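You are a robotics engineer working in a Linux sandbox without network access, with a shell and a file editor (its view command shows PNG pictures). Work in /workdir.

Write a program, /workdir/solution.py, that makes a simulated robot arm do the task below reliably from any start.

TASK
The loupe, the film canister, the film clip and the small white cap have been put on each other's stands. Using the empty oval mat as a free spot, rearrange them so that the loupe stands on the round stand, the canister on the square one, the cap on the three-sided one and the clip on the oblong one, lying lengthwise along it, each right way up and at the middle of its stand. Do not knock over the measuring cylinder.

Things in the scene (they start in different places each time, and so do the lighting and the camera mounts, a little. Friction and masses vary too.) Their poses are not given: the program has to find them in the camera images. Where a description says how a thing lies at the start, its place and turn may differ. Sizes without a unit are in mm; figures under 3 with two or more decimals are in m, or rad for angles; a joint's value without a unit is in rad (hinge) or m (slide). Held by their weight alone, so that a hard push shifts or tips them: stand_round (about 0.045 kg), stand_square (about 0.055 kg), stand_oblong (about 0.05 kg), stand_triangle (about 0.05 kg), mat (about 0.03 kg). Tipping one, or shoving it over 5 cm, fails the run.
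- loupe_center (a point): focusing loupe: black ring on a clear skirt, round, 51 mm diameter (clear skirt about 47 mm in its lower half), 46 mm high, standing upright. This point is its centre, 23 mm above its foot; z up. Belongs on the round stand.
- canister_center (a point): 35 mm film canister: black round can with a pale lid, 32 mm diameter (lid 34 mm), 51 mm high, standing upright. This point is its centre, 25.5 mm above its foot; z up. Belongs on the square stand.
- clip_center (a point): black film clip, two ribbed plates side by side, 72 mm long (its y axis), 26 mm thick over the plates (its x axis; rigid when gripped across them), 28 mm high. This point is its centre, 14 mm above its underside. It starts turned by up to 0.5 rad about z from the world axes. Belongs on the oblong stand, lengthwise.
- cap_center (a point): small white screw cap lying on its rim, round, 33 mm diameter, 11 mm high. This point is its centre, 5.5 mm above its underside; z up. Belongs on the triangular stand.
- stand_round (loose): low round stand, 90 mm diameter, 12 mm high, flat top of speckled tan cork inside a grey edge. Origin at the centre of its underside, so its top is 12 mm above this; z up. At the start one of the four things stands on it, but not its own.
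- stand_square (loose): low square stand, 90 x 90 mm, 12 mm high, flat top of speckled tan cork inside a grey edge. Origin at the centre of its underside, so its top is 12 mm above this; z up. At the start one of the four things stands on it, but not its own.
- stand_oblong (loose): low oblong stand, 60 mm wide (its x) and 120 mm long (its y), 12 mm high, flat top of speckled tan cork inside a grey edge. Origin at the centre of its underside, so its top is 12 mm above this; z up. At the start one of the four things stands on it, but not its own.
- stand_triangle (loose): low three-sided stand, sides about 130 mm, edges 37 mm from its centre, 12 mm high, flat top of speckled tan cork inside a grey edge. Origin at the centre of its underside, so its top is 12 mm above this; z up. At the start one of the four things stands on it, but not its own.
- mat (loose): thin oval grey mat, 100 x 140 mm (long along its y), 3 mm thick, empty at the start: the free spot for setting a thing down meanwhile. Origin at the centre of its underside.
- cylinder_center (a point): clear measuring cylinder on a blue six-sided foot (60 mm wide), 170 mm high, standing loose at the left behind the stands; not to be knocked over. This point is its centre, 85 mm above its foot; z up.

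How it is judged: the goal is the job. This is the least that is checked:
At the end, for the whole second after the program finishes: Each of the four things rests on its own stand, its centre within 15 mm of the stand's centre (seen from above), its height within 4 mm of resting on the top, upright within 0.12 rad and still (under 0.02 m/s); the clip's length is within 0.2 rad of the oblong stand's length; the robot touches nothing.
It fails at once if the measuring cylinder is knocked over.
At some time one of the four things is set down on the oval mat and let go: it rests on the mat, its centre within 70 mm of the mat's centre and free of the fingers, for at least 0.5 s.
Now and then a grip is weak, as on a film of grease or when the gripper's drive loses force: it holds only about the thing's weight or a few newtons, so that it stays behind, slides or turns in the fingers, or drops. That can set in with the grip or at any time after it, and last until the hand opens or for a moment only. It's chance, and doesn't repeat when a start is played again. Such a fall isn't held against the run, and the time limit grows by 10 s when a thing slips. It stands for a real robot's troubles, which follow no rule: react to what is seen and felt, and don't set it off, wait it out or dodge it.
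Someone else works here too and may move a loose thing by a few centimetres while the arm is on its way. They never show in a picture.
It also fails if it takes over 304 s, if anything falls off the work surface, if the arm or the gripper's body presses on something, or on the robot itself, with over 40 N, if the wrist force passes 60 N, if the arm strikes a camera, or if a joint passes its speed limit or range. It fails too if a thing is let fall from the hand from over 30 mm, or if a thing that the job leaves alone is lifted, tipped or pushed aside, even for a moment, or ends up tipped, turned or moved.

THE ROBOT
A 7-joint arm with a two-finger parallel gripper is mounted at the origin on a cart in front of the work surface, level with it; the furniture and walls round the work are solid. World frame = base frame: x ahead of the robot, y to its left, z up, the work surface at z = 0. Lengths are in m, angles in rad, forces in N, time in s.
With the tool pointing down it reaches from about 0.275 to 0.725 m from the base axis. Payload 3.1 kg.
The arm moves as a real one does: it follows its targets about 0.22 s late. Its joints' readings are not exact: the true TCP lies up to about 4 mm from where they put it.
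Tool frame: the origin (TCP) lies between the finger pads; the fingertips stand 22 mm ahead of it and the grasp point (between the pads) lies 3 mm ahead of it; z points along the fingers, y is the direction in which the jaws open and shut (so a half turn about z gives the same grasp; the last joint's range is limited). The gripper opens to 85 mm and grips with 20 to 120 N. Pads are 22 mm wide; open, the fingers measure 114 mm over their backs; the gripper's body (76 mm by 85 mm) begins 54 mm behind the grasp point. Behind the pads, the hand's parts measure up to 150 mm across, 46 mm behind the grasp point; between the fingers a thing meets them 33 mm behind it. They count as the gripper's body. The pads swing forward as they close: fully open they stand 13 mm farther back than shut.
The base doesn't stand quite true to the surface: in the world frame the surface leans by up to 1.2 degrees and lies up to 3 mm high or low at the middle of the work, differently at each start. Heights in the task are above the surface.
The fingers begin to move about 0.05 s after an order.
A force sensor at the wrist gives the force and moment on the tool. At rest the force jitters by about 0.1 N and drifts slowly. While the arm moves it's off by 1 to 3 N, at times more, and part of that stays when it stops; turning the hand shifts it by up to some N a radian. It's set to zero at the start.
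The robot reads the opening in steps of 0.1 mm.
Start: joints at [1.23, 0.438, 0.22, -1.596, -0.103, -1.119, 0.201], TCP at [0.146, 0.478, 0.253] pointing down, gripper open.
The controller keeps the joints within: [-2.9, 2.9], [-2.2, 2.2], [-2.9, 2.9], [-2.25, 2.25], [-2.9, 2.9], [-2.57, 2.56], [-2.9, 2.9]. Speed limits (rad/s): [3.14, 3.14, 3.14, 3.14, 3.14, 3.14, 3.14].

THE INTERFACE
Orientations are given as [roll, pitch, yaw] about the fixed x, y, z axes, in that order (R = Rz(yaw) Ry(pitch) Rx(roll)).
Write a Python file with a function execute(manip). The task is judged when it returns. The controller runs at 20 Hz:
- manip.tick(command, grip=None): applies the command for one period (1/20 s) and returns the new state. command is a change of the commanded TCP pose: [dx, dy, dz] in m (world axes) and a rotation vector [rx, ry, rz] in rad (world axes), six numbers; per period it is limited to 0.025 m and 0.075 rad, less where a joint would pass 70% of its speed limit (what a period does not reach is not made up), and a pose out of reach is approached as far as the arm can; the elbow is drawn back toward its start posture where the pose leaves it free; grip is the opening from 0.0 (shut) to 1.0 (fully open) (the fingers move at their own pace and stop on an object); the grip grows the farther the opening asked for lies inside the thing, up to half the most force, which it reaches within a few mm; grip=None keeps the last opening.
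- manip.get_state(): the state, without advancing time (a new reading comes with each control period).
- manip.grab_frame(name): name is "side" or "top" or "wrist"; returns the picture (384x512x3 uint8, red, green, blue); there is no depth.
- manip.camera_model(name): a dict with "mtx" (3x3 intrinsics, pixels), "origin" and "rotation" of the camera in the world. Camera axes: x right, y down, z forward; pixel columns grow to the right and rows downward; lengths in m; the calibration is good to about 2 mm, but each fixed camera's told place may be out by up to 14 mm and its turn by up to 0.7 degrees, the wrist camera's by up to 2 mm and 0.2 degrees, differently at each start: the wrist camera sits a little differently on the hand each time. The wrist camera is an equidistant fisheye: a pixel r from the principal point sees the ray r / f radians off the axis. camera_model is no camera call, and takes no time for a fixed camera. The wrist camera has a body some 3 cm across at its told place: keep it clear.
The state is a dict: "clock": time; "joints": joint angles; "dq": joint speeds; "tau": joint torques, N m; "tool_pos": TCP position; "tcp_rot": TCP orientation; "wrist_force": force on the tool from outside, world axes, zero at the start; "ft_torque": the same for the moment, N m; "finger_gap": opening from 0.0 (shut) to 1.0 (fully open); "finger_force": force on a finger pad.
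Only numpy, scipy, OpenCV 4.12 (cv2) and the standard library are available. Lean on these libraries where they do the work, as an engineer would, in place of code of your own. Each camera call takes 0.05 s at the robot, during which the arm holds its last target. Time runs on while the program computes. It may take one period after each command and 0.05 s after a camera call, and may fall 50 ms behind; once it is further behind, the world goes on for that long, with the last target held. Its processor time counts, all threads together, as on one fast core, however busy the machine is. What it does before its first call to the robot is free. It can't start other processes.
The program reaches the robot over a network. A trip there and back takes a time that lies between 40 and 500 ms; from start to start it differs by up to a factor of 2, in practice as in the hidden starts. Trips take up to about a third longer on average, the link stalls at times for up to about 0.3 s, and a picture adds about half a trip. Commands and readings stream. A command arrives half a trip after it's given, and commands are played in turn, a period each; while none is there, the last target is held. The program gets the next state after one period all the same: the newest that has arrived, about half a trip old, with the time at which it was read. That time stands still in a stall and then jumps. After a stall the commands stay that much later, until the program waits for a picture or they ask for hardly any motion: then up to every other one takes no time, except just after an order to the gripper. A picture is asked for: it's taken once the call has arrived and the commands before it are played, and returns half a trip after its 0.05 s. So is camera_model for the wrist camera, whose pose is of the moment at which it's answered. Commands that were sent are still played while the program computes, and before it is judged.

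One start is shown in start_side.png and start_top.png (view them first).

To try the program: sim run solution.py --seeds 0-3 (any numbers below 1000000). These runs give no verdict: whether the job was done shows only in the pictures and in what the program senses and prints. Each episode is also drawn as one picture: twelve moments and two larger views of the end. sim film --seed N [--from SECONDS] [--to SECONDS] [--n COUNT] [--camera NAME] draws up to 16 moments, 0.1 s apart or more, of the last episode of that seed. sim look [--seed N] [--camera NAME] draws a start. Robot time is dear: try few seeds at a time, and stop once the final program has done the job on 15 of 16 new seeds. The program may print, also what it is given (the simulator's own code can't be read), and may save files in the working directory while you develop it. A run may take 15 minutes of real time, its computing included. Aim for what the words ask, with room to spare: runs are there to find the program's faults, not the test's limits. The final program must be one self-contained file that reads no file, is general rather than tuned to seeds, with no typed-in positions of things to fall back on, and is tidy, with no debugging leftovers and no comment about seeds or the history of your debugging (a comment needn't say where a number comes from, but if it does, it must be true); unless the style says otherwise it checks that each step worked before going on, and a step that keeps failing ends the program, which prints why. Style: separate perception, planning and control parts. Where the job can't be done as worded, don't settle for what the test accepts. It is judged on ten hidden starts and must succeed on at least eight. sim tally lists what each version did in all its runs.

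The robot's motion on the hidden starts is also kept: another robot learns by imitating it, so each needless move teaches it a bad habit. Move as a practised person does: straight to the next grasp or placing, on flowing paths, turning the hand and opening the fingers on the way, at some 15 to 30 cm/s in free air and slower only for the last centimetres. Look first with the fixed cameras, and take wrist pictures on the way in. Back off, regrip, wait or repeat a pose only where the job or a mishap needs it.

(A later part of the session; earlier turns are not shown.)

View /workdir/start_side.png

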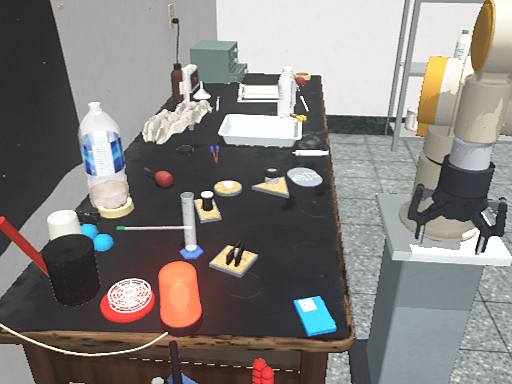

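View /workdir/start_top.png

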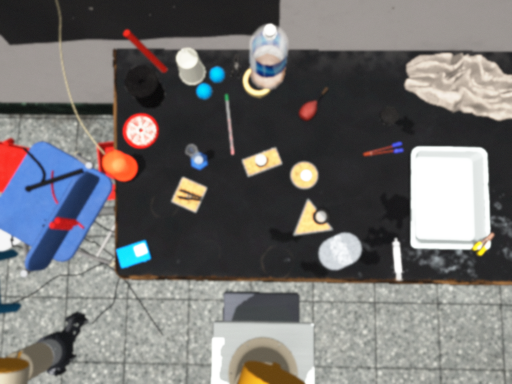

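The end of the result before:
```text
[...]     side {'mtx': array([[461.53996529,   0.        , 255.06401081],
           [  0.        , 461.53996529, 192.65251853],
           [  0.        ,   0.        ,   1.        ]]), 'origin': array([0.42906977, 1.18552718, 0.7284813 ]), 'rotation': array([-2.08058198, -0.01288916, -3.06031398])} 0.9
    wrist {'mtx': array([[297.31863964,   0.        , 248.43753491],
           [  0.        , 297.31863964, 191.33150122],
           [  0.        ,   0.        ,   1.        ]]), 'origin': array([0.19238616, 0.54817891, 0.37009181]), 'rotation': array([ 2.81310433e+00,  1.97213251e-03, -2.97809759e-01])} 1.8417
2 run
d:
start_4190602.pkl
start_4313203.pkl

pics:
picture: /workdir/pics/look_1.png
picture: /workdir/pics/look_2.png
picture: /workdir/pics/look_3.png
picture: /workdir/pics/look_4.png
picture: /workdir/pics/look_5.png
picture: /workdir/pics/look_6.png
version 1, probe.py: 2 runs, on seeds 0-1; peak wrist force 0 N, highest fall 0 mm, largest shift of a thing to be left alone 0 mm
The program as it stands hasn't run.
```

```bash
cd /workdir; python3 -c "
import cv2,numpy as np
ims=[cv2.imread(f'pics/look_{i}.png') for i in range(1,7)]
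print(ims[0].shape)
c=[cv2.resize(i[90:300,130:400],None,fx=2.4,fy=2.4,interpolation=cv2.INTER_CUBIC) for i in ims]
cv2.imwrite('d/m.png',np.vstack([np.hstack(c[:3]),np.hstack(c[3:])]))
"
```

View /workdir/d/m.png

```text
(384, 512, 3)
```

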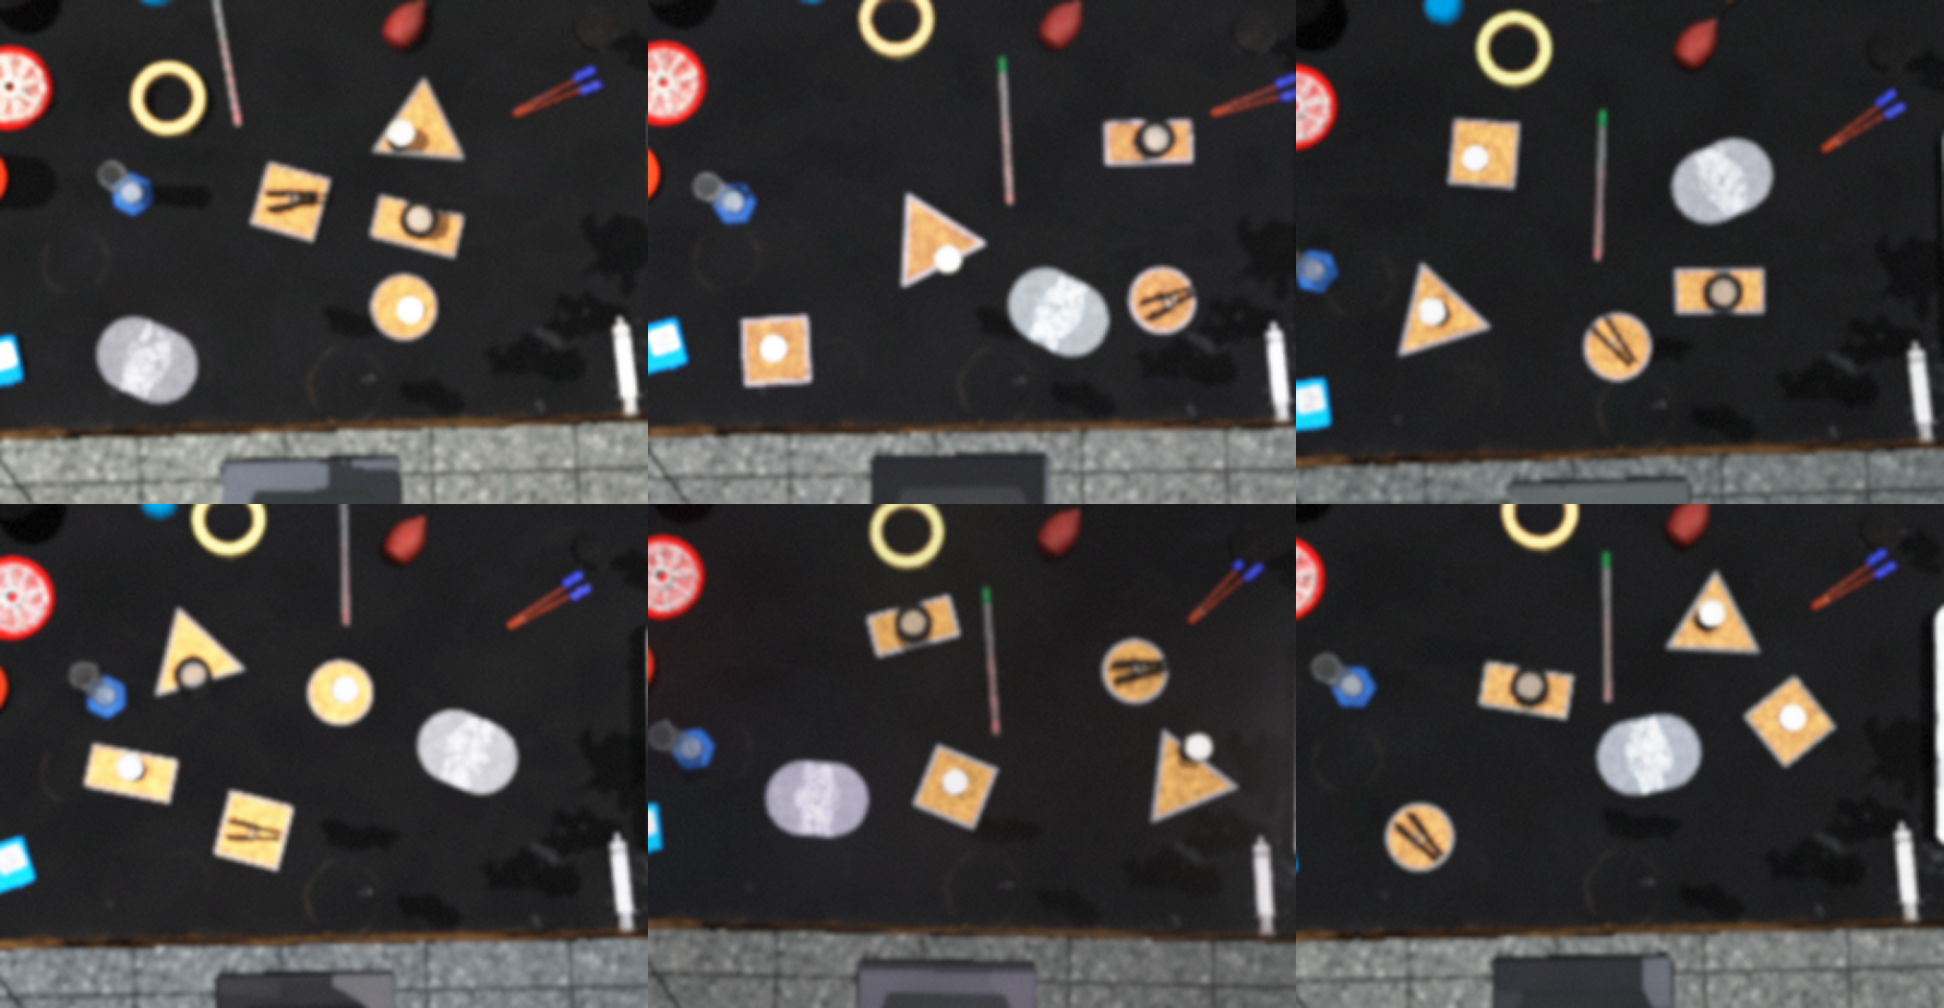

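```bash
cd /workdir; cat > probe2.py <<'E'
import numpy as np, cv2, pickle
from scipy.spatial.transform import Rotation as Rot
def execute(manip):
    s=manip.get_state()
    out={n:(manip.grab_frame(n),manip.camera_model(n)) for n in ("top","side","wrist")}
    out['s0']=manip.get_state()
    im,m=out['top']; f=im.astype(int)
    mask=((f[...,0]-f[...,2]>40)&(f[...,1]>130)&(f[...,0]-f[...,1]>10)).astype(np.uint8)
    mask=cv2.morphologyEx(mask,cv2.MORPH_CLOSE,np.ones((5,5)))
    n,l,st,c=cv2.connectedComponentsWithStats(mask)
    R=Rot.from_euler('xyz',m['rotation']).as_matrix(); P=[]
    for i in range(1,n):
        d=R@np.linalg.solve(m['mtx'],[*c[i],1]); p=m['origin']+d*(0.012-m['origin'][2])/d[2]
        if st[i,4]>200 and .3<p[0]<.72 and abs(p[1])<.32: P.append(p)
    print(P)
    pos=s['tool_pos'].copy(); rot=Rot.from_euler('xyz',s['tcp_rot']); log=[]; out['w']=[]
    def go(p,yaw,T):
        nonlocal pos,rot
        r=Rot.from_euler('xyz',[np.pi,0,yaw]); d=np.r_[np.array(p)-pos,(r*rot.inv()).as_rotvec()]
        u=np.linspace(0,1,int(T*20)+1); u=u**3*(10-15*u+6*u*u)
        for k in np.r_[np.diff(u),np.zeros(8)]:
            pos=pos+d[:3]*k; log.append((pos,manip.tick(d*k)))
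        rot=r
    def shot():
        out['w'].append((manip.grab_frame('wrist'),manip.camera_model('wrist'),manip.get_state())); print(pos,manip.get_state()['tool_pos'],manip.get_state()['tcp_rot'],manip.get_state()['joints'].round(2))
    go([.38,.1,.27],.8,2.5); shot()
    for p in sorted(P,key=lambda p:-p[1]):
        yaw=0 if p[1]>.1 else 1.2
        if p[1]>.1: yaw=-.8
        go([p[0],p[1],.2],yaw,2); shot()
        go([p[0],p[1],.11],yaw,1); shot()
        out.setdefault('t',[]).append((manip.grab_frame('top'),manip.grab_frame('side')))
        go([p[0],p[1],.2],yaw,1)
    out['log']=log
    pickle.dump(out,open('d/ex_%d.pkl'%int(abs(m['origin'][0])*1e7),'wb'))
E
sim run probe2.py --seeds 2; ls d pics
python3 -c "
import cv2,numpy as np,pickle,glob
o=pickle.load(open(glob.glob('d/ex_*')[0],'rb'))
c=[w[0] for w in o['w']]+[o['t'][0][0],o['t'][1][0],o['t'][1][1]]
cv2.imwrite('d/m.png',np.vstack([np.hstack(c[i:i+4]) for i in (0,4,8)])[...,::-1])
"
```

View /workdir/d/m.png

```text
seed 2: ran (46.26 s)
  peaks (forces smoothed over 0.04 s; joint_speed as a share of its limit): {'wrist_N': 1.37, 'joint_speed': 0.23}
  printed:
    [array([ 0.70757855, -0.16600005,  0.012     ]), array([0.60509644, 0.03181598, 0.012     ]), array([ 0.5626439 , -0.13872774,  0.012     ]), array([ 0.45481516, -0.12058743,  0.012     ])]
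    [0.38 0.1  0.27] [0.3807662  0.09983099 0.27019969] [ 3.14024892e+00 -2.33844748e-04  7.99701193e-01] [ 0.45  0.28 -0.07 -1.81  0.02 -1.06 -0.43]
    [0.60509644 0.03181598 0.2       ] [0.60617923 0.03168253 0.19995237] [ 3.14019029e+00 -5.68428863e-04  1.19958167e+00] [-0.01  0.72  0.28 -1.27 -0.2  -1.18 -0.92]
    [0.60509644 0.03181598 0.11      ] [0.60585275 0.03245027 0.11021977] [ 3.14010219e+00 -2.58087984e-04  1.20102936e+00] [-0.01  0.82  0.26 -1.36 -0.23 -0.98 -0.89]
    [ 0.45481516 -0.12058743  0.2       ] [ 0.45562242 -0.12076421  0.20019537] [ 3.14015758e+00 -3.63119280e-04  1.19964672e+00] [-0.26  0.46  0.16 -1.75 -0.09 -0.93 -1.26]
    [ 0.45481516 -0.12058743  0.11      ] [ 0.45567458 -0.12081185  0.11022909] [ 3.14003649e+00 -2.72947527e-04  1.19938321e+00] [-0.23  0.62  0.13 -1.84 -0.11 -0.7  -1.24]
    [ 0.5626439  -0.13872774  0.2       ] [ 0.56360018 -0.13892512  0.2002543 ] [ 3.13990382e+00 -4.57966596e-04  1.19959016e+00] [-0.32  0.65  0.28 -1.39 -0.19 -1.12 -1.21]
    [ 0.5626439  -0.13872774  0.11      ] [ 0.56343606 -0.13892499  0.11020729] [ 3.14014795e+00 -2.91724626e-04  1.19962943e+00] [-0.3   0.77  0.25 -1.48 -0.22 -0.92 -1.18]
    [ 0.70757855 -0.16600005  0.2       ] [ 0.70810634 -0.16607721  0.20000494] [ 3.14115759e+00 -2.04329164e-04  1.19969763e+00] [-0.35  1.04  0.68 -0.6  -0.57 -1.61 -1.19]
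    [ 0.70757855 -0.16600005  0.11      ] [ 0.70827433 -0.16634833  0.11015644] [ 3.14030111e+00 -2.62243744e-04  1.19872128e+00] [-0.36  1.1   0.6  -0.76 -0.53 -1.39 -1.16]
seed 2 drawn, picture: /workdir/pics/film_3_2.png
1 run
d:
ex_3967593.pkl
m.png
start_4190602.pkl
start_4313203.pkl

pics:
film_3_2.png
look_1.png
look_2.png
look_3.png
look_4.png
look_5.png
look_6.png
```

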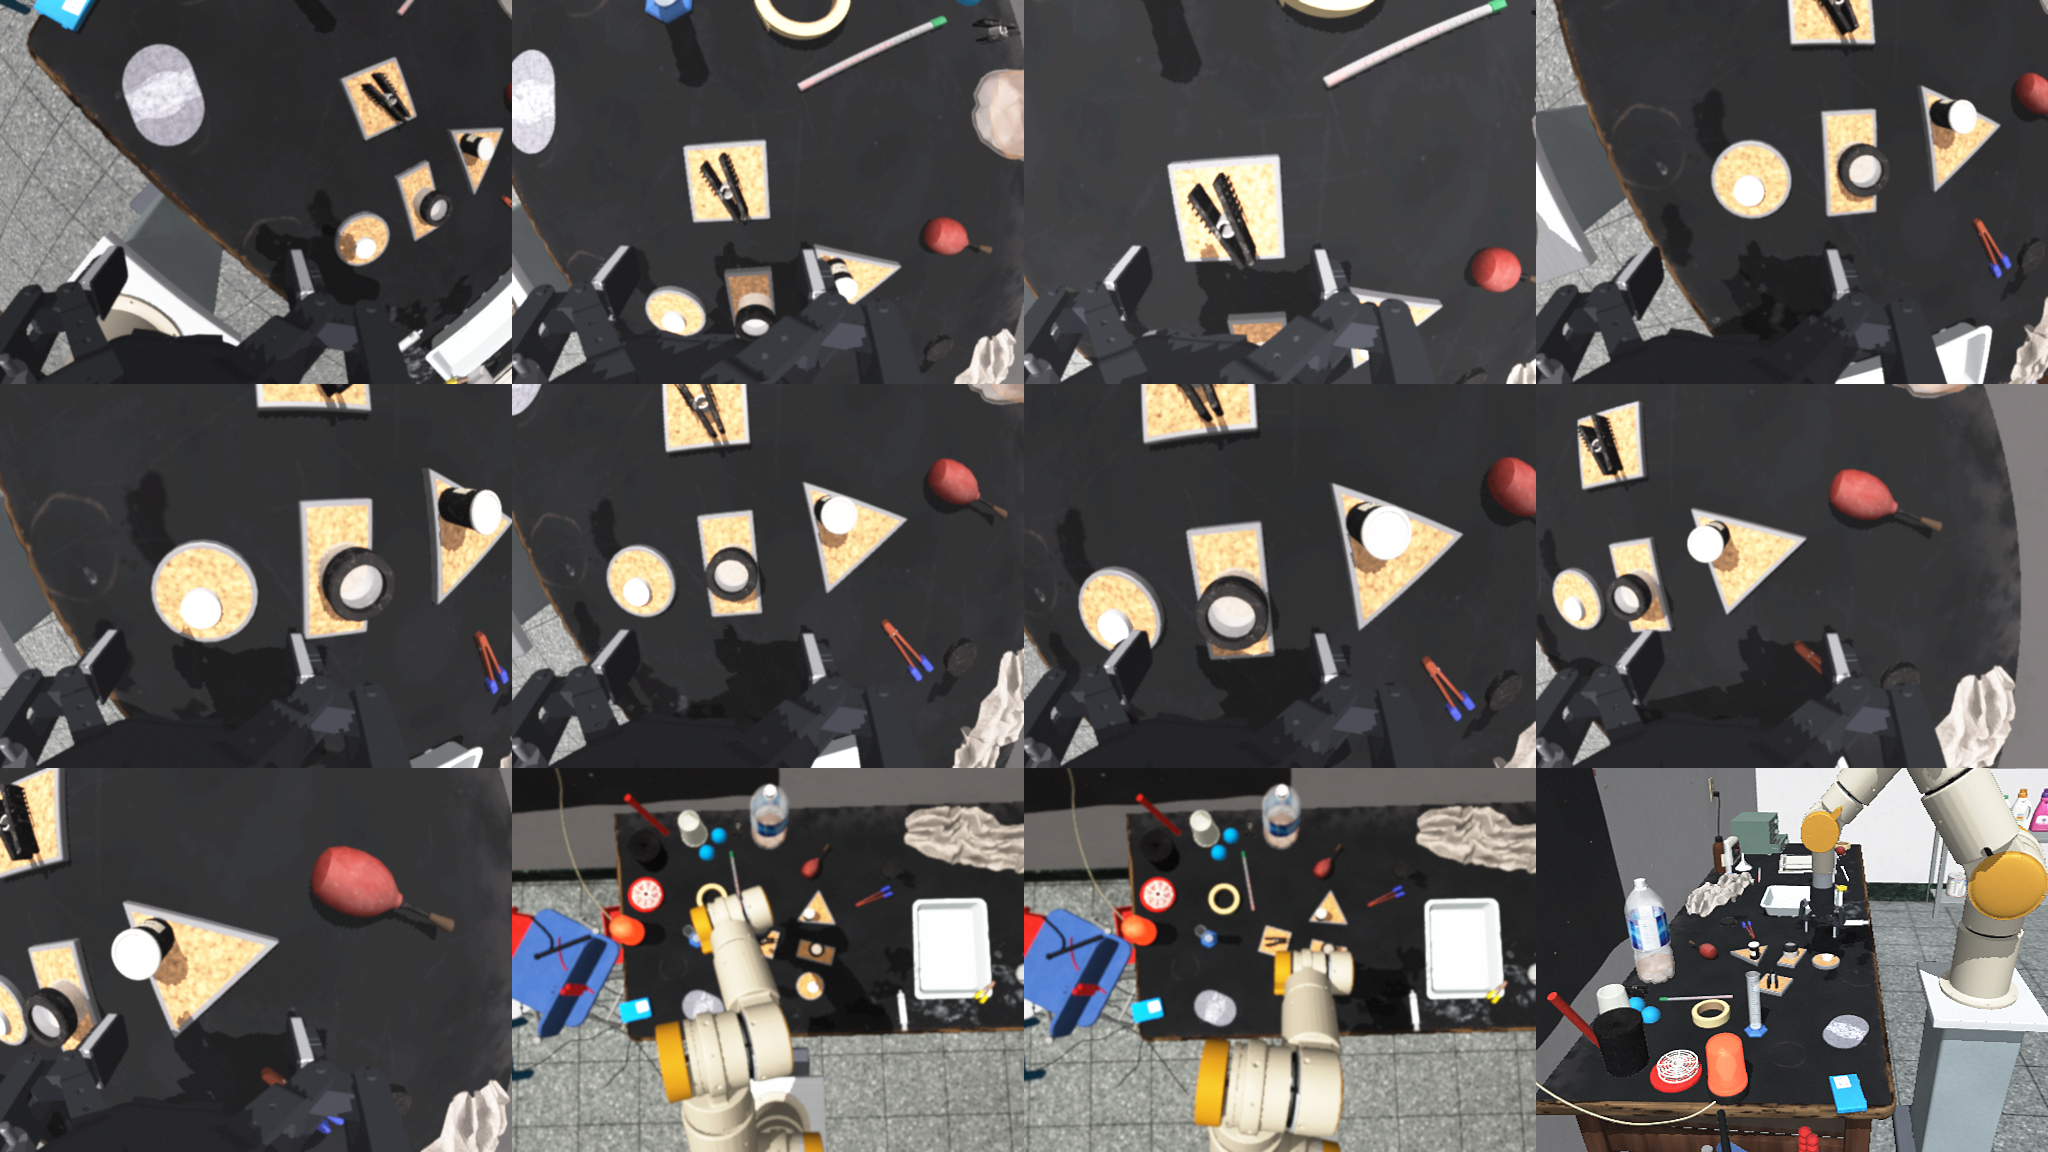

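```bash
cd /workdir; python3 -c "
import cv2,numpy as np,pickle,glob
from scipy.spatial.transform import Rotation as Rot
np.set_printoptions(precision=4,suppress=True,linewidth=160)
o=pickle.load(open(glob.glob('d/ex_*')[0],'rb'))
w=[x[0] for x in o['w']]
def cr(i,x,y,r=75): return cv2.resize(i[y-r:y+r,x-r:x+r],(600,600),interpolation=cv2.INTER_CUBIC)
c=[cr(w[2],200,210),cr(w[4],205,210),cr(w[4],350,190),cr(w[6],360,160),cr(w[8],170,190),cr(o['side'][0],220,215,85)]
cv2.imwrite('d/m.png',np.vstack([np.hstack(c[i:i+3]) for i in (0,3)])[...,::-1])
for im,m,s in [(0,o['wrist'][1],o['s0'])]+o['w']:
  R=Rot.from_euler('xyz',s['tcp_rot']); print(R.inv().apply(m['origin']-s['tool_pos']),(R.inv()*Rot.from_euler('xyz',m['rotation'])).as_euler('xyz'))
for p,s in o['log'][50:140]: print(s['clock'],p,s['tool_pos'],s['wrist_force'].round(2))
"
```

View /workdir/d/m.png

```text
[ 0.0803  0.0244 -0.121 ] [-0.3214 -0.0002  1.5722]
[ 0.0803  0.0244 -0.121 ] [-0.3214 -0.0002  1.5722]
[ 0.0803  0.0244 -0.1211] [-0.3213 -0.0001  1.5722]
[ 0.0803  0.0244 -0.121 ] [-0.3214 -0.0002  1.5722]
[ 0.0803  0.0244 -0.121 ] [-0.3214 -0.0002  1.5722]
[ 0.0803  0.0244 -0.121 ] [-0.3214 -0.0002  1.5722]
[ 0.0803  0.0244 -0.121 ] [-0.3214 -0.0002  1.5722]
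[ 0.0803  0.0244 -0.121 ] [-0.3214 -0.0002  1.5722]
[ 0.0803  0.0244 -0.121 ] [-0.3214 -0.0002  1.5722]
[ 0.0803  0.0244 -0.121 ] [-0.3214 -0.0002  1.5723]
5.0917 [0.38 0.1  0.27] [0.353  0.1451 0.2702] [ 0.73 -1.08 -0.87]
5.1417 [0.38 0.1  0.27] [0.3572 0.1378 0.2704] [ 0.05 -0.97  0.09]
5.1917 [0.38 0.1  0.27] [0.3606 0.1319 0.2706] [ 0.75 -0.93 -0.69]
5.2417 [0.38 0.1  0.27] [0.3632 0.1273 0.2708] [ 0.09  0.06 -0.48]
5.2917 [0.38 0.1  0.27] [0.3658 0.1229 0.271 ] [-0.24  0.07 -0.19]
5.3417 [0.38 0.1  0.27] [0.3685 0.1189 0.2709] [-0.11  0.04 -0.14]
5.3917 [0.38 0.1  0.27] [0.3713 0.1148 0.2708] [ 0.01  0.4  -0.33]
5.4417 [0.38 0.1  0.27] [0.3736 0.1108 0.2707] [0.03 0.02 0.19]
6.9 [0.38 0.1  0.27] [0.3808 0.0998 0.2702] [ 0.13 -0.13 -0.09]
6.925 [0.3803 0.0999 0.2699] [0.3808 0.0998 0.2702] [0.35 0.12 0.11]
6.9667 [0.3808 0.0997 0.2697] [0.3808 0.0998 0.2702] [ 0.18 -0.25 -0.16]
7.0167 [0.3819 0.0994 0.2694] [0.3808 0.0998 0.2702] [ 0.22 -0.22  0.19]
7.0667 [0.3836 0.0989 0.2689] [0.3808 0.0998 0.2702] [ 0.26 -0.35 -0.06]
7.1417 [0.386  0.0982 0.2681] [0.3808 0.0998 0.2702] [ 0.32 -0.11  0.03]
7.1917 [0.3891 0.0972 0.2672] [0.3808 0.0998 0.2702] [ 0.43 -0.26 -0.04]
7.2417 [0.393  0.0961 0.2659] [0.3807 0.0998 0.2702] [ 0.18 -0.31  0.01]
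7.3 [0.3978 0.0946 0.2645] [0.3808 0.0998 0.2702] [ 0.21 -0.11 -0.14]
7.35 [0.4033 0.0929 0.2628] [0.3807 0.0998 0.2702] [ 0.15 -0.09 -0.04]
7.4 [0.4096 0.091  0.2608] [0.3807 0.0998 0.2702] [-0.03 -0.3   0.08]
7.45 [0.4167 0.0889 0.2586] [0.3808 0.0998 0.2702] [ 0.05 -0.19 -0.17]
7.5 [0.4245 0.0865 0.2562] [0.3808 0.0998 0.2702] [ 0.02 -0.27  0.08]
7.55 [0.4329 0.084  0.2535] [0.3809 0.0998 0.2701] [ 0.1  -0.15  0.05]
7.6 [0.4419 0.0812 0.2507] [0.3813 0.0997 0.27  ] [-0.02  0.    0.09]
7.65 [0.4515 0.0784 0.2478] [0.3817 0.0994 0.2699] [-0.16 -0.25 -0.13]
7.7 [0.4614 0.0754 0.2447] [0.3823 0.0988 0.2698] [ 0.08  0.36 -0.23]
7.75 [0.4716 0.0723 0.2415] [0.383  0.0979 0.2697] [-0.57 -0.05 -0.39]
7.7917 [0.482  0.0691 0.2383] [0.3843 0.097  0.2693] [-1.11  0.    0.24]
7.8417 [0.4925 0.0659 0.235 ] [0.3873 0.0963 0.2685] [-1.19 -0.84 -0.36]
7.8917 [0.5031 0.0627 0.2317] [0.3913 0.0954 0.2674] [-0.66 -0.72  0.16]
7.9417 [0.5135 0.0596 0.2285] [0.396  0.0943 0.2659] [-0.57 -0.24  0.02]
8.0167 [0.5237 0.0565 0.2253] [0.4043 0.0923 0.2631] [-0.31 -0.01  0.55]
8.0667 [0.5336 0.0535 0.2222] [0.4102 0.0905 0.261 ] [-0.76  0.4   0.71]
8.1167 [0.5431 0.0506 0.2193] [0.4167 0.0885 0.2589] [-0.09  0.12  0.76]
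8.1333 [0.5522 0.0479 0.2165] [0.4191 0.0879 0.2581] [-0.41  0.01  0.4 ]
8.1583 [0.5606 0.0453 0.2138] [0.4229 0.0868 0.257 ] [-0.24 -0.25  0.36]
8.2083 [0.5684 0.0429 0.2114] [0.431  0.0845 0.2545] [-0.85 -0.21 -0.11]
8.2583 [0.5755 0.0408 0.2092] [0.4399 0.0821 0.2518] [-0.2   0.13 -0.35]
8.3083 [0.5818 0.0389 0.2072] [0.4495 0.0796 0.2489] [-0.4   0.52 -0.38]
8.3083 [0.5873 0.0372 0.2055] [0.4495 0.0796 0.2489] [-0.4   0.52 -0.38]
8.325 [0.5921 0.0358 0.2041] [0.4529 0.0788 0.2479] [-0.35  0.05  0.08]
8.375 [0.596  0.0346 0.2028] [0.4631 0.0761 0.2449] [-0.23  0.13 -0.24]
8.425 [0.5991 0.0336 0.2019] [0.4729 0.0731 0.2417] [ 0.42 -0.72  0.18]
8.475 [0.6015 0.0329 0.2011] [0.4829 0.07   0.2384] [ 0.89 -0.94  0.43]
8.6583 [0.6032 0.0324 0.2006] [0.5201 0.0586 0.2261] [ 0.64  0.04 -0.53]
8.6833 [0.6043 0.0321 0.2003] [0.525  0.057  0.2245] [ 0.5   0.08 -0.11]
8.7333 [0.6048 0.0319 0.2001] [0.5346 0.054  0.2213] [ 1.29 -0.5  -1.16]
8.7833 [0.6051 0.0318 0.2   ] [0.5438 0.0512 0.2182] [ 0.15 -0.46 -0.27]
8.8333 [0.6051 0.0318 0.2   ] [0.5525 0.0484 0.2153] [-0.08 -0.8   0.2 ]
8.875 [0.6051 0.0318 0.2   ] [0.5592 0.0463 0.2129] [ 0.53 -0.65 -0.49]
8.925 [0.6051 0.0318 0.2   ] [0.5666 0.0439 0.2104] [ 0.02 -0.04 -0.38]
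8.975 [0.6051 0.0318 0.2   ] [0.5734 0.0417 0.2081] [ 0.43 -0.58  0.08]
9.05 [0.6051 0.0318 0.2   ] [0.5824 0.0388 0.205 ] [ 0.43 -0.65  0.11]
9.1 [0.6051 0.0318 0.2   ] [0.5876 0.0372 0.2033] [ 0.26 -0.44 -0.15]
9.15 [0.6051 0.0318 0.2   ] [0.5919 0.0357 0.2018] [ 0.93 -0.84 -0.54]
9.2083 [0.6051 0.0318 0.2   ] [0.5958 0.0343 0.2007] [ 0.65 -0.32 -0.92]
9.2583 [0.6051 0.0318 0.2   ] [0.5987 0.0335 0.2004] [ 0.57  0.04 -0.42]
10.5667 [0.6051 0.0318 0.1999] [0.606  0.0317 0.1999] [ 0.07 -0.14 -0.23]
10.6167 [0.6051 0.0318 0.1992] [0.606  0.0317 0.1999] [-0.04 -0.25  0.08]
10.6667 [0.6051 0.0318 0.1976] [0.606  0.0317 0.1998] [ 0.16 -0.09 -0.24]
10.7167 [0.6051 0.0318 0.1948] [0.6059 0.0316 0.1998] [ 0.14  0.05 -0.23]
10.75 [0.6051 0.0318 0.1907] [0.6059 0.0316 0.1998] [ 0.11 -0.02 -0.33]
10.8 [0.6051 0.0318 0.1853] [0.6059 0.0316 0.1998] [-0.01 -0.13  0.21]
10.85 [0.6051 0.0318 0.1788] [0.6058 0.0316 0.1997] [ 0.16 -0.22 -0.06]
10.9 [0.6051 0.0318 0.1714] [0.6058 0.0316 0.1997] [ 0.17 -0.1   0.03]
10.9333 [0.6051 0.0318 0.1634] [0.6058 0.0316 0.1997] [-0.07 -0.13 -0.13]
10.9833 [0.6051 0.0318 0.155 ] [0.6058 0.0316 0.1997] [ 0.09 -0.05 -0.09]
11.0333 [0.6051 0.0318 0.1466] [0.6058 0.0316 0.1997] [ 0.27 -0.37 -0.15]
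11.1 [0.6051 0.0318 0.1386] [0.6058 0.0316 0.1997] [ 0.07  0.02 -0.1 ]
11.15 [0.6051 0.0318 0.1312] [0.6058 0.0316 0.1997] [ 0.15 -0.27 -0.44]
11.2 [0.6051 0.0318 0.1247] [0.6057 0.0317 0.1996] [0.15 0.18 0.27]
11.25 [0.6051 0.0318 0.1193] [0.6055 0.0316 0.1994] [-0.04  0.08 -0.21]
11.3 [0.6051 0.0318 0.1152] [0.6051 0.0314 0.1991] [0.08 0.03 0.26]
11.35 [0.6051 0.0318 0.1124] [0.6045 0.0312 0.1984] [-0.47 -0.36  0.2 ]
11.4 [0.6051 0.0318 0.1108] [0.6052 0.0312 0.1974] [ 0.1  -0.41  0.69]
11.425 [0.6051 0.0318 0.1101] [0.6059 0.0313 0.1966] [ 0.26 -0.1   1.24]
11.425 [0.6051 0.0318 0.11  ] [0.6059 0.0313 0.1966] [ 0.26 -0.1   1.24]
11.475 [0.6051 0.0318 0.11  ] [0.6067 0.0318 0.1932] [ 0.11 -0.36  1.42]
11.525 [0.6051 0.0318 0.11  ] [0.6067 0.0324 0.1877] [ 0.2  -0.03  0.14]
11.575 [0.6051 0.0318 0.11  ] [0.6066 0.0328 0.1809] [ 0.58 -0.27  0.32]
11.6333 [0.6051 0.0318 0.11  ] [0.6063 0.0329 0.172 ] [-0.01  0.51 -0.28]
11.6833 [0.6051 0.0318 0.11  ] [0.606  0.0321 0.1641] [-0.24 -0.23 -0.36]
11.7333 [0.6051 0.0318 0.11  ] [0.6059 0.0312 0.1563] [0.2  0.03 0.09]
11.8667 [0.6051 0.0318 0.11  ] [0.6056 0.0302 0.1364] [ 0.6  -0.34 -0.13]
11.9167 [0.6051 0.0318 0.11  ] [0.6055 0.0296 0.1299] [ 0.05  0.18 -0.03]
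14.7667 [0.6051 0.0318 0.1101] [0.6059 0.0316 0.1102] [ 0.25 -0.29  0.02]
14.8167 [0.6051 0.0318 0.1108] [0.6059 0.0317 0.1102] [ 0.11 -0.25 -0.  ]
14.8667 [0.6051 0.0318 0.1124] [0.6059 0.0316 0.1102] [ 0.3  -0.19  0.01]
14.9 [0.6051 0.0318 0.1152] [0.6059 0.0317 0.1102] [ 0.21 -0.04  0.13]
14.95 [0.6051 0.0318 0.1193] [0.6059 0.0317 0.1102] [0.19 0.08 0.04]
15.0 [0.6051 0.0318 0.1247] [0.6059 0.0317 0.1102] [0.3  0.06 0.02]
```

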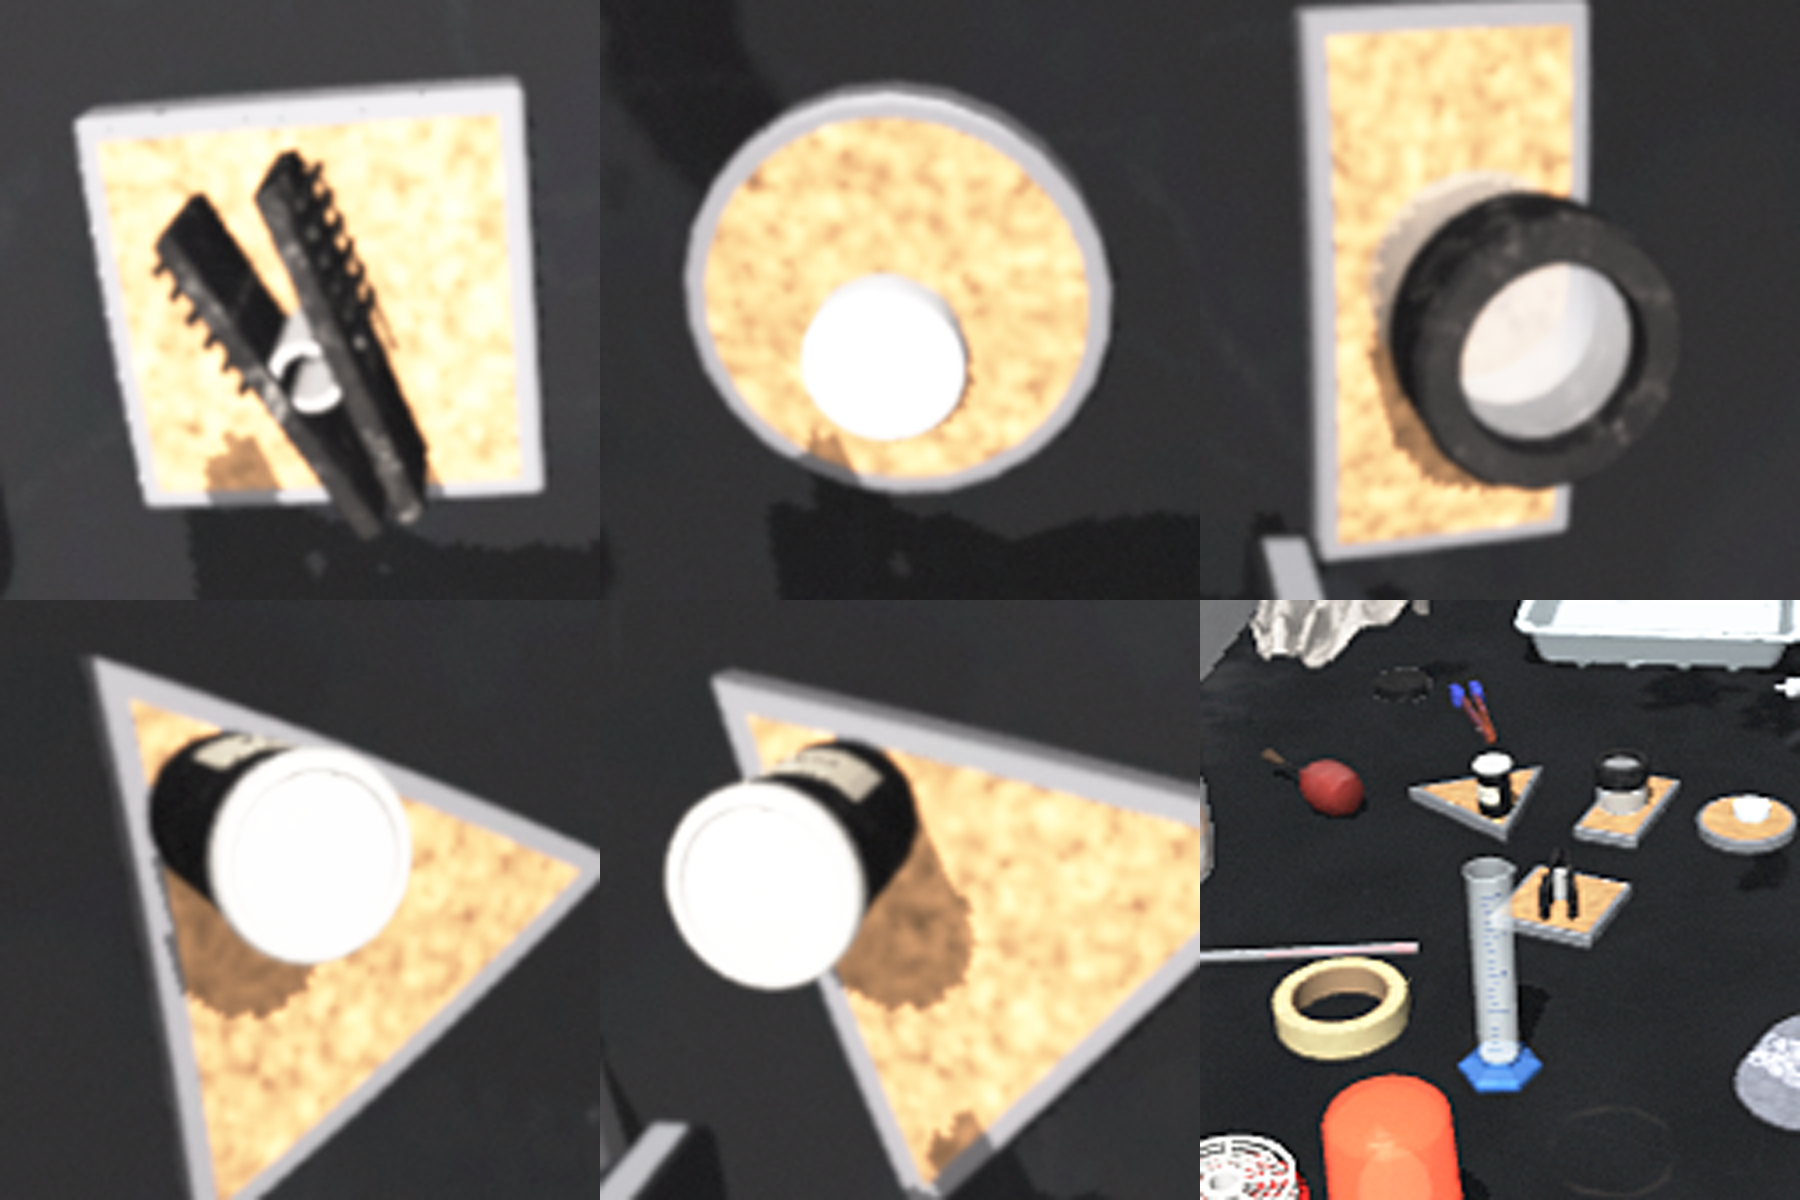

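```bash
cd /workdir; cat > r.py <<'E'
import cv2,numpy as np,pickle,glob
from scipy.spatial.transform import Rotation as Rot
o=pickle.load(open(glob.glob('d/ex_*')[0],'rb'))
def proj(m,P):
    q=(P-m['origin'])@Rot.from_euler('xyz',m['rotation']).as_matrix(); r=np.hypot(q[...,0],q[...,1]); k=np.arctan2(r,q[...,2])/r*m['mtx'][0,0]
    return (q[...,:2]*k[...,None]+m['mtx'][:2,2]).astype(np.float32)
def rect(i,c,z):
    im,m,s=o['w'][i]; g=(np.arange(640)-320)*.00025; X,Y=np.meshgrid(g+c[0],-g+c[1])
    r=cv2.remap(im,proj(m,np.dstack([X,Y,X*0+z])),None,cv2.INTER_CUBIC)
    r[::40,::4]=(0,255,0); r[::4,::40]=(0,255,0); return r
im,m,s=o['w'][2]; f=cv2.resize(im,None,fx=2,fy=2); R=Rot.from_euler('xyz',s['tcp_rot'])
for z,c in((.009,(255,0,0)),(.022,(0,255,0))):
  for x in(-.011,.011):
    for y in(-.0425,.0425): cv2.circle(f,tuple((proj(m,s['tool_pos']+R.apply([x,y,z]))*2+1).astype(int).tolist()),2,c,-1)
c=[rect(2,(.605,.03),.04),rect(1,(.605,.03),.04),rect(2,(.605,.03),.012),rect(0,(.38,.22),.003),rect(8,(.71,-.15),.012),f[128:,100:740]]
cv2.imwrite('d/m.png',np.vstack([np.hstack(c[i:i+3]) for i in (0,3)])[...,::-1])
E
python3 r.py; for s in $(seq 8 31); do sim look --seed $s --camera top >/dev/null; done; ls pics; python3 -c "
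import cv2,numpy as np,glob
fs=sorted(glob.glob('pics/look_*'),key=lambda f:int(f[10:-4]))[6:]
c=[cv2.imread(f)[10:300,100:430] for f in fs]
cv2.imwrite('d/m2.png',np.vstack([np.hstack(c[i:i+6]) for i in range(0,24,6)]))"
```

View /workdir/d/m.png

View /workdir/d/m2.png

```text
film_3_2.png
look_1.png
look_10.png
look_11.png
look_12.png
look_13.png
look_14.png
look_15.png
look_16.png
look_17.png
look_18.png
look_19.png
look_2.png
look_20.png
look_21.png
look_22.png
look_23.png
look_24.png
look_25.png
look_26.png
look_27.png
look_28.png
look_29.png
look_3.png
look_30.png
look_4.png
look_5.png
look_6.png
look_7.png
look_8.png
look_9.png
```

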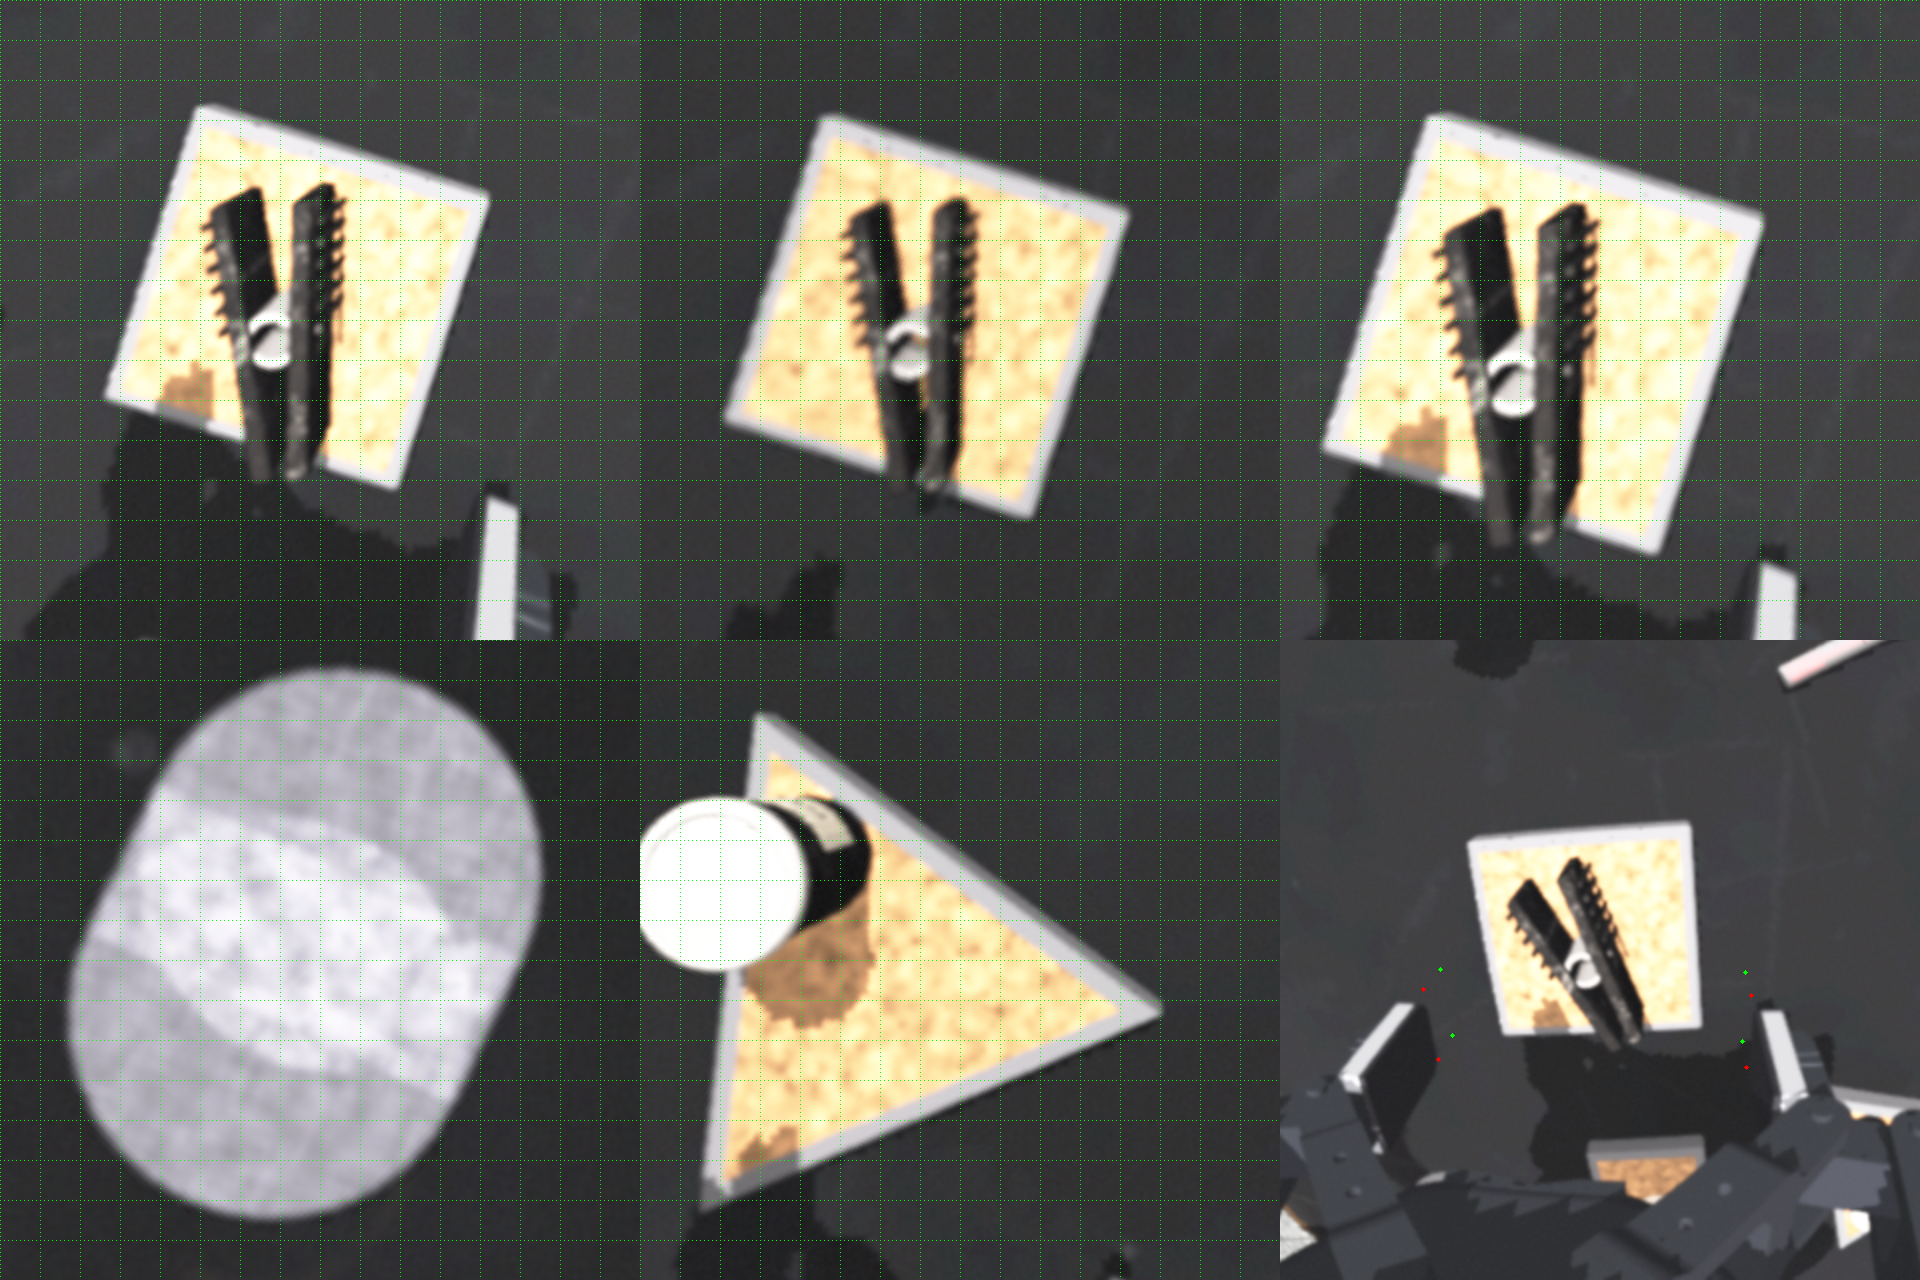

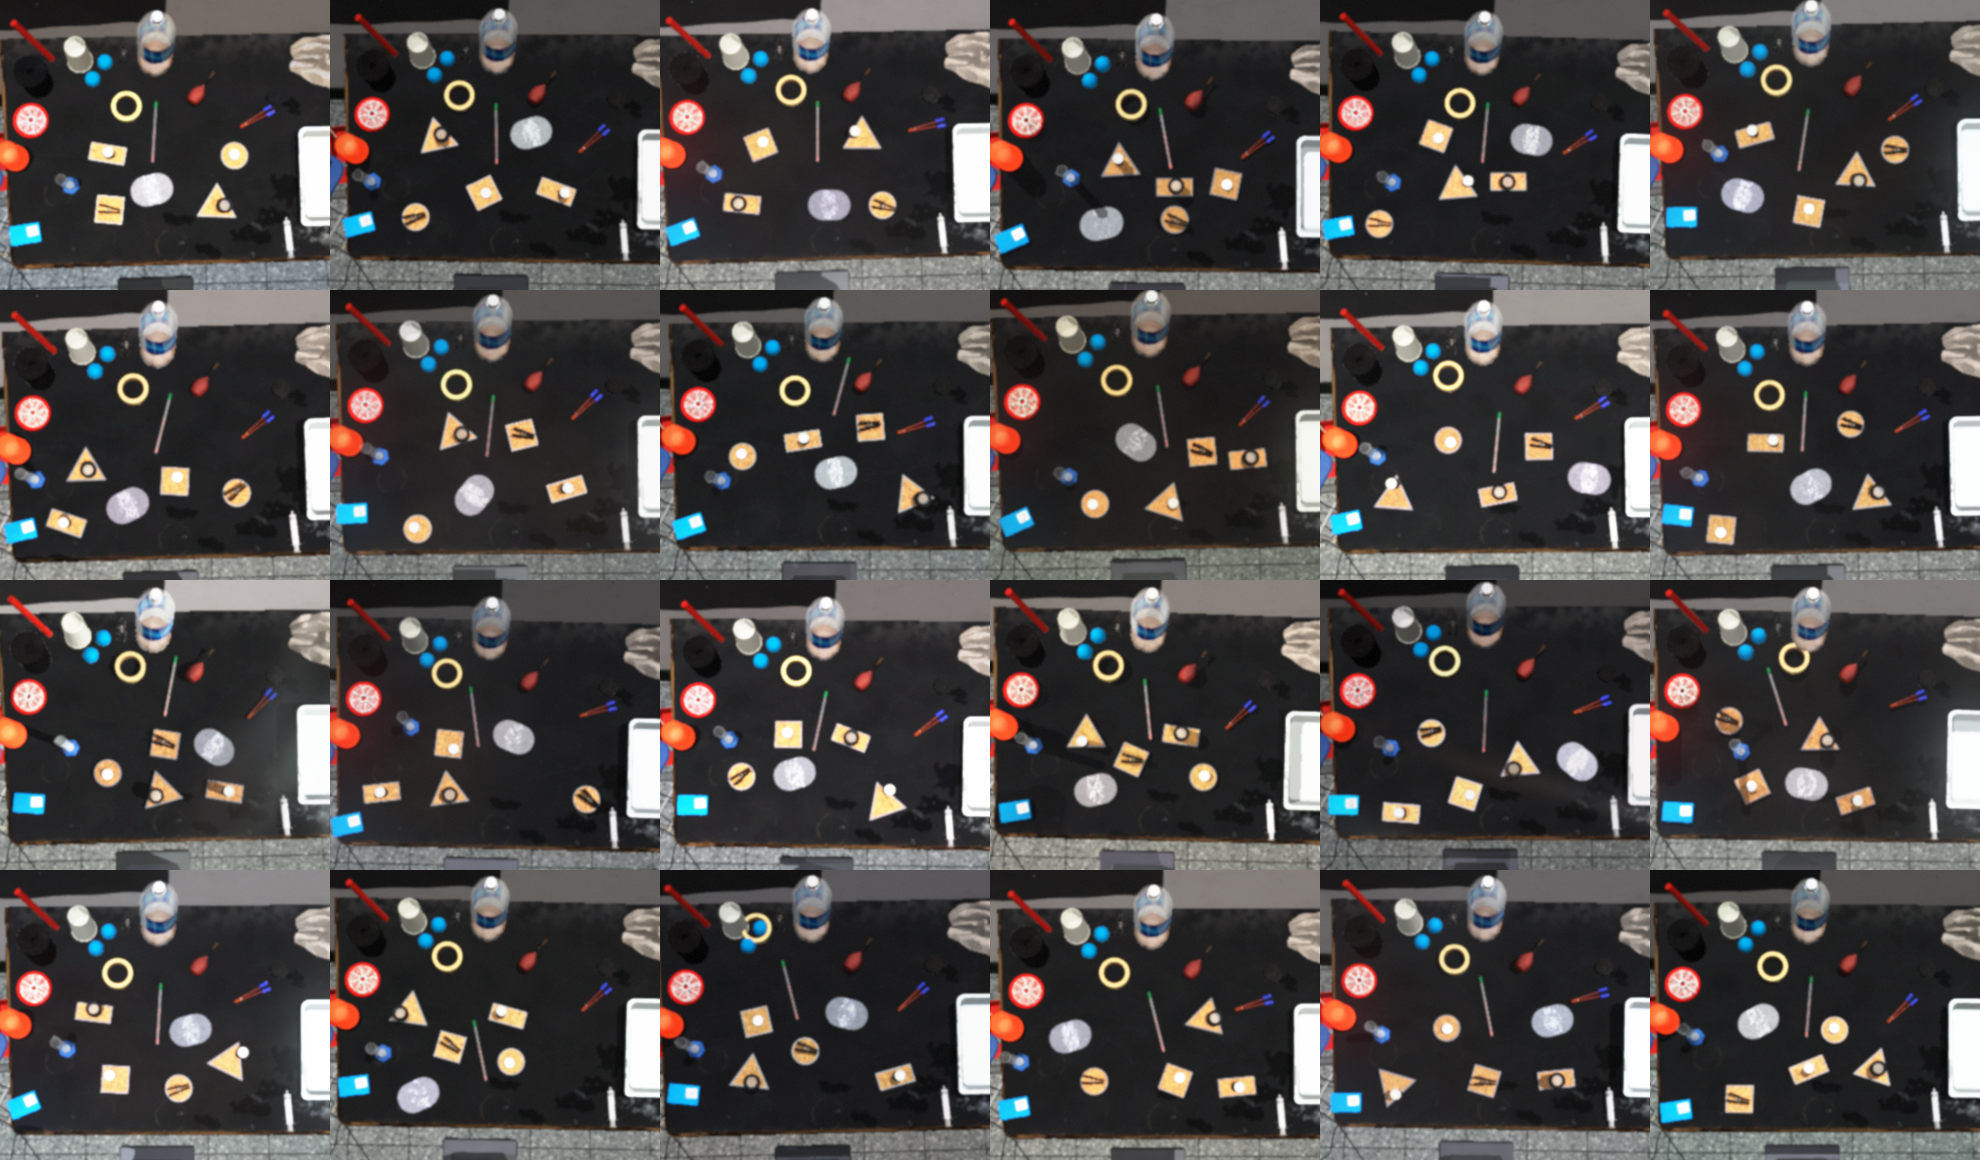

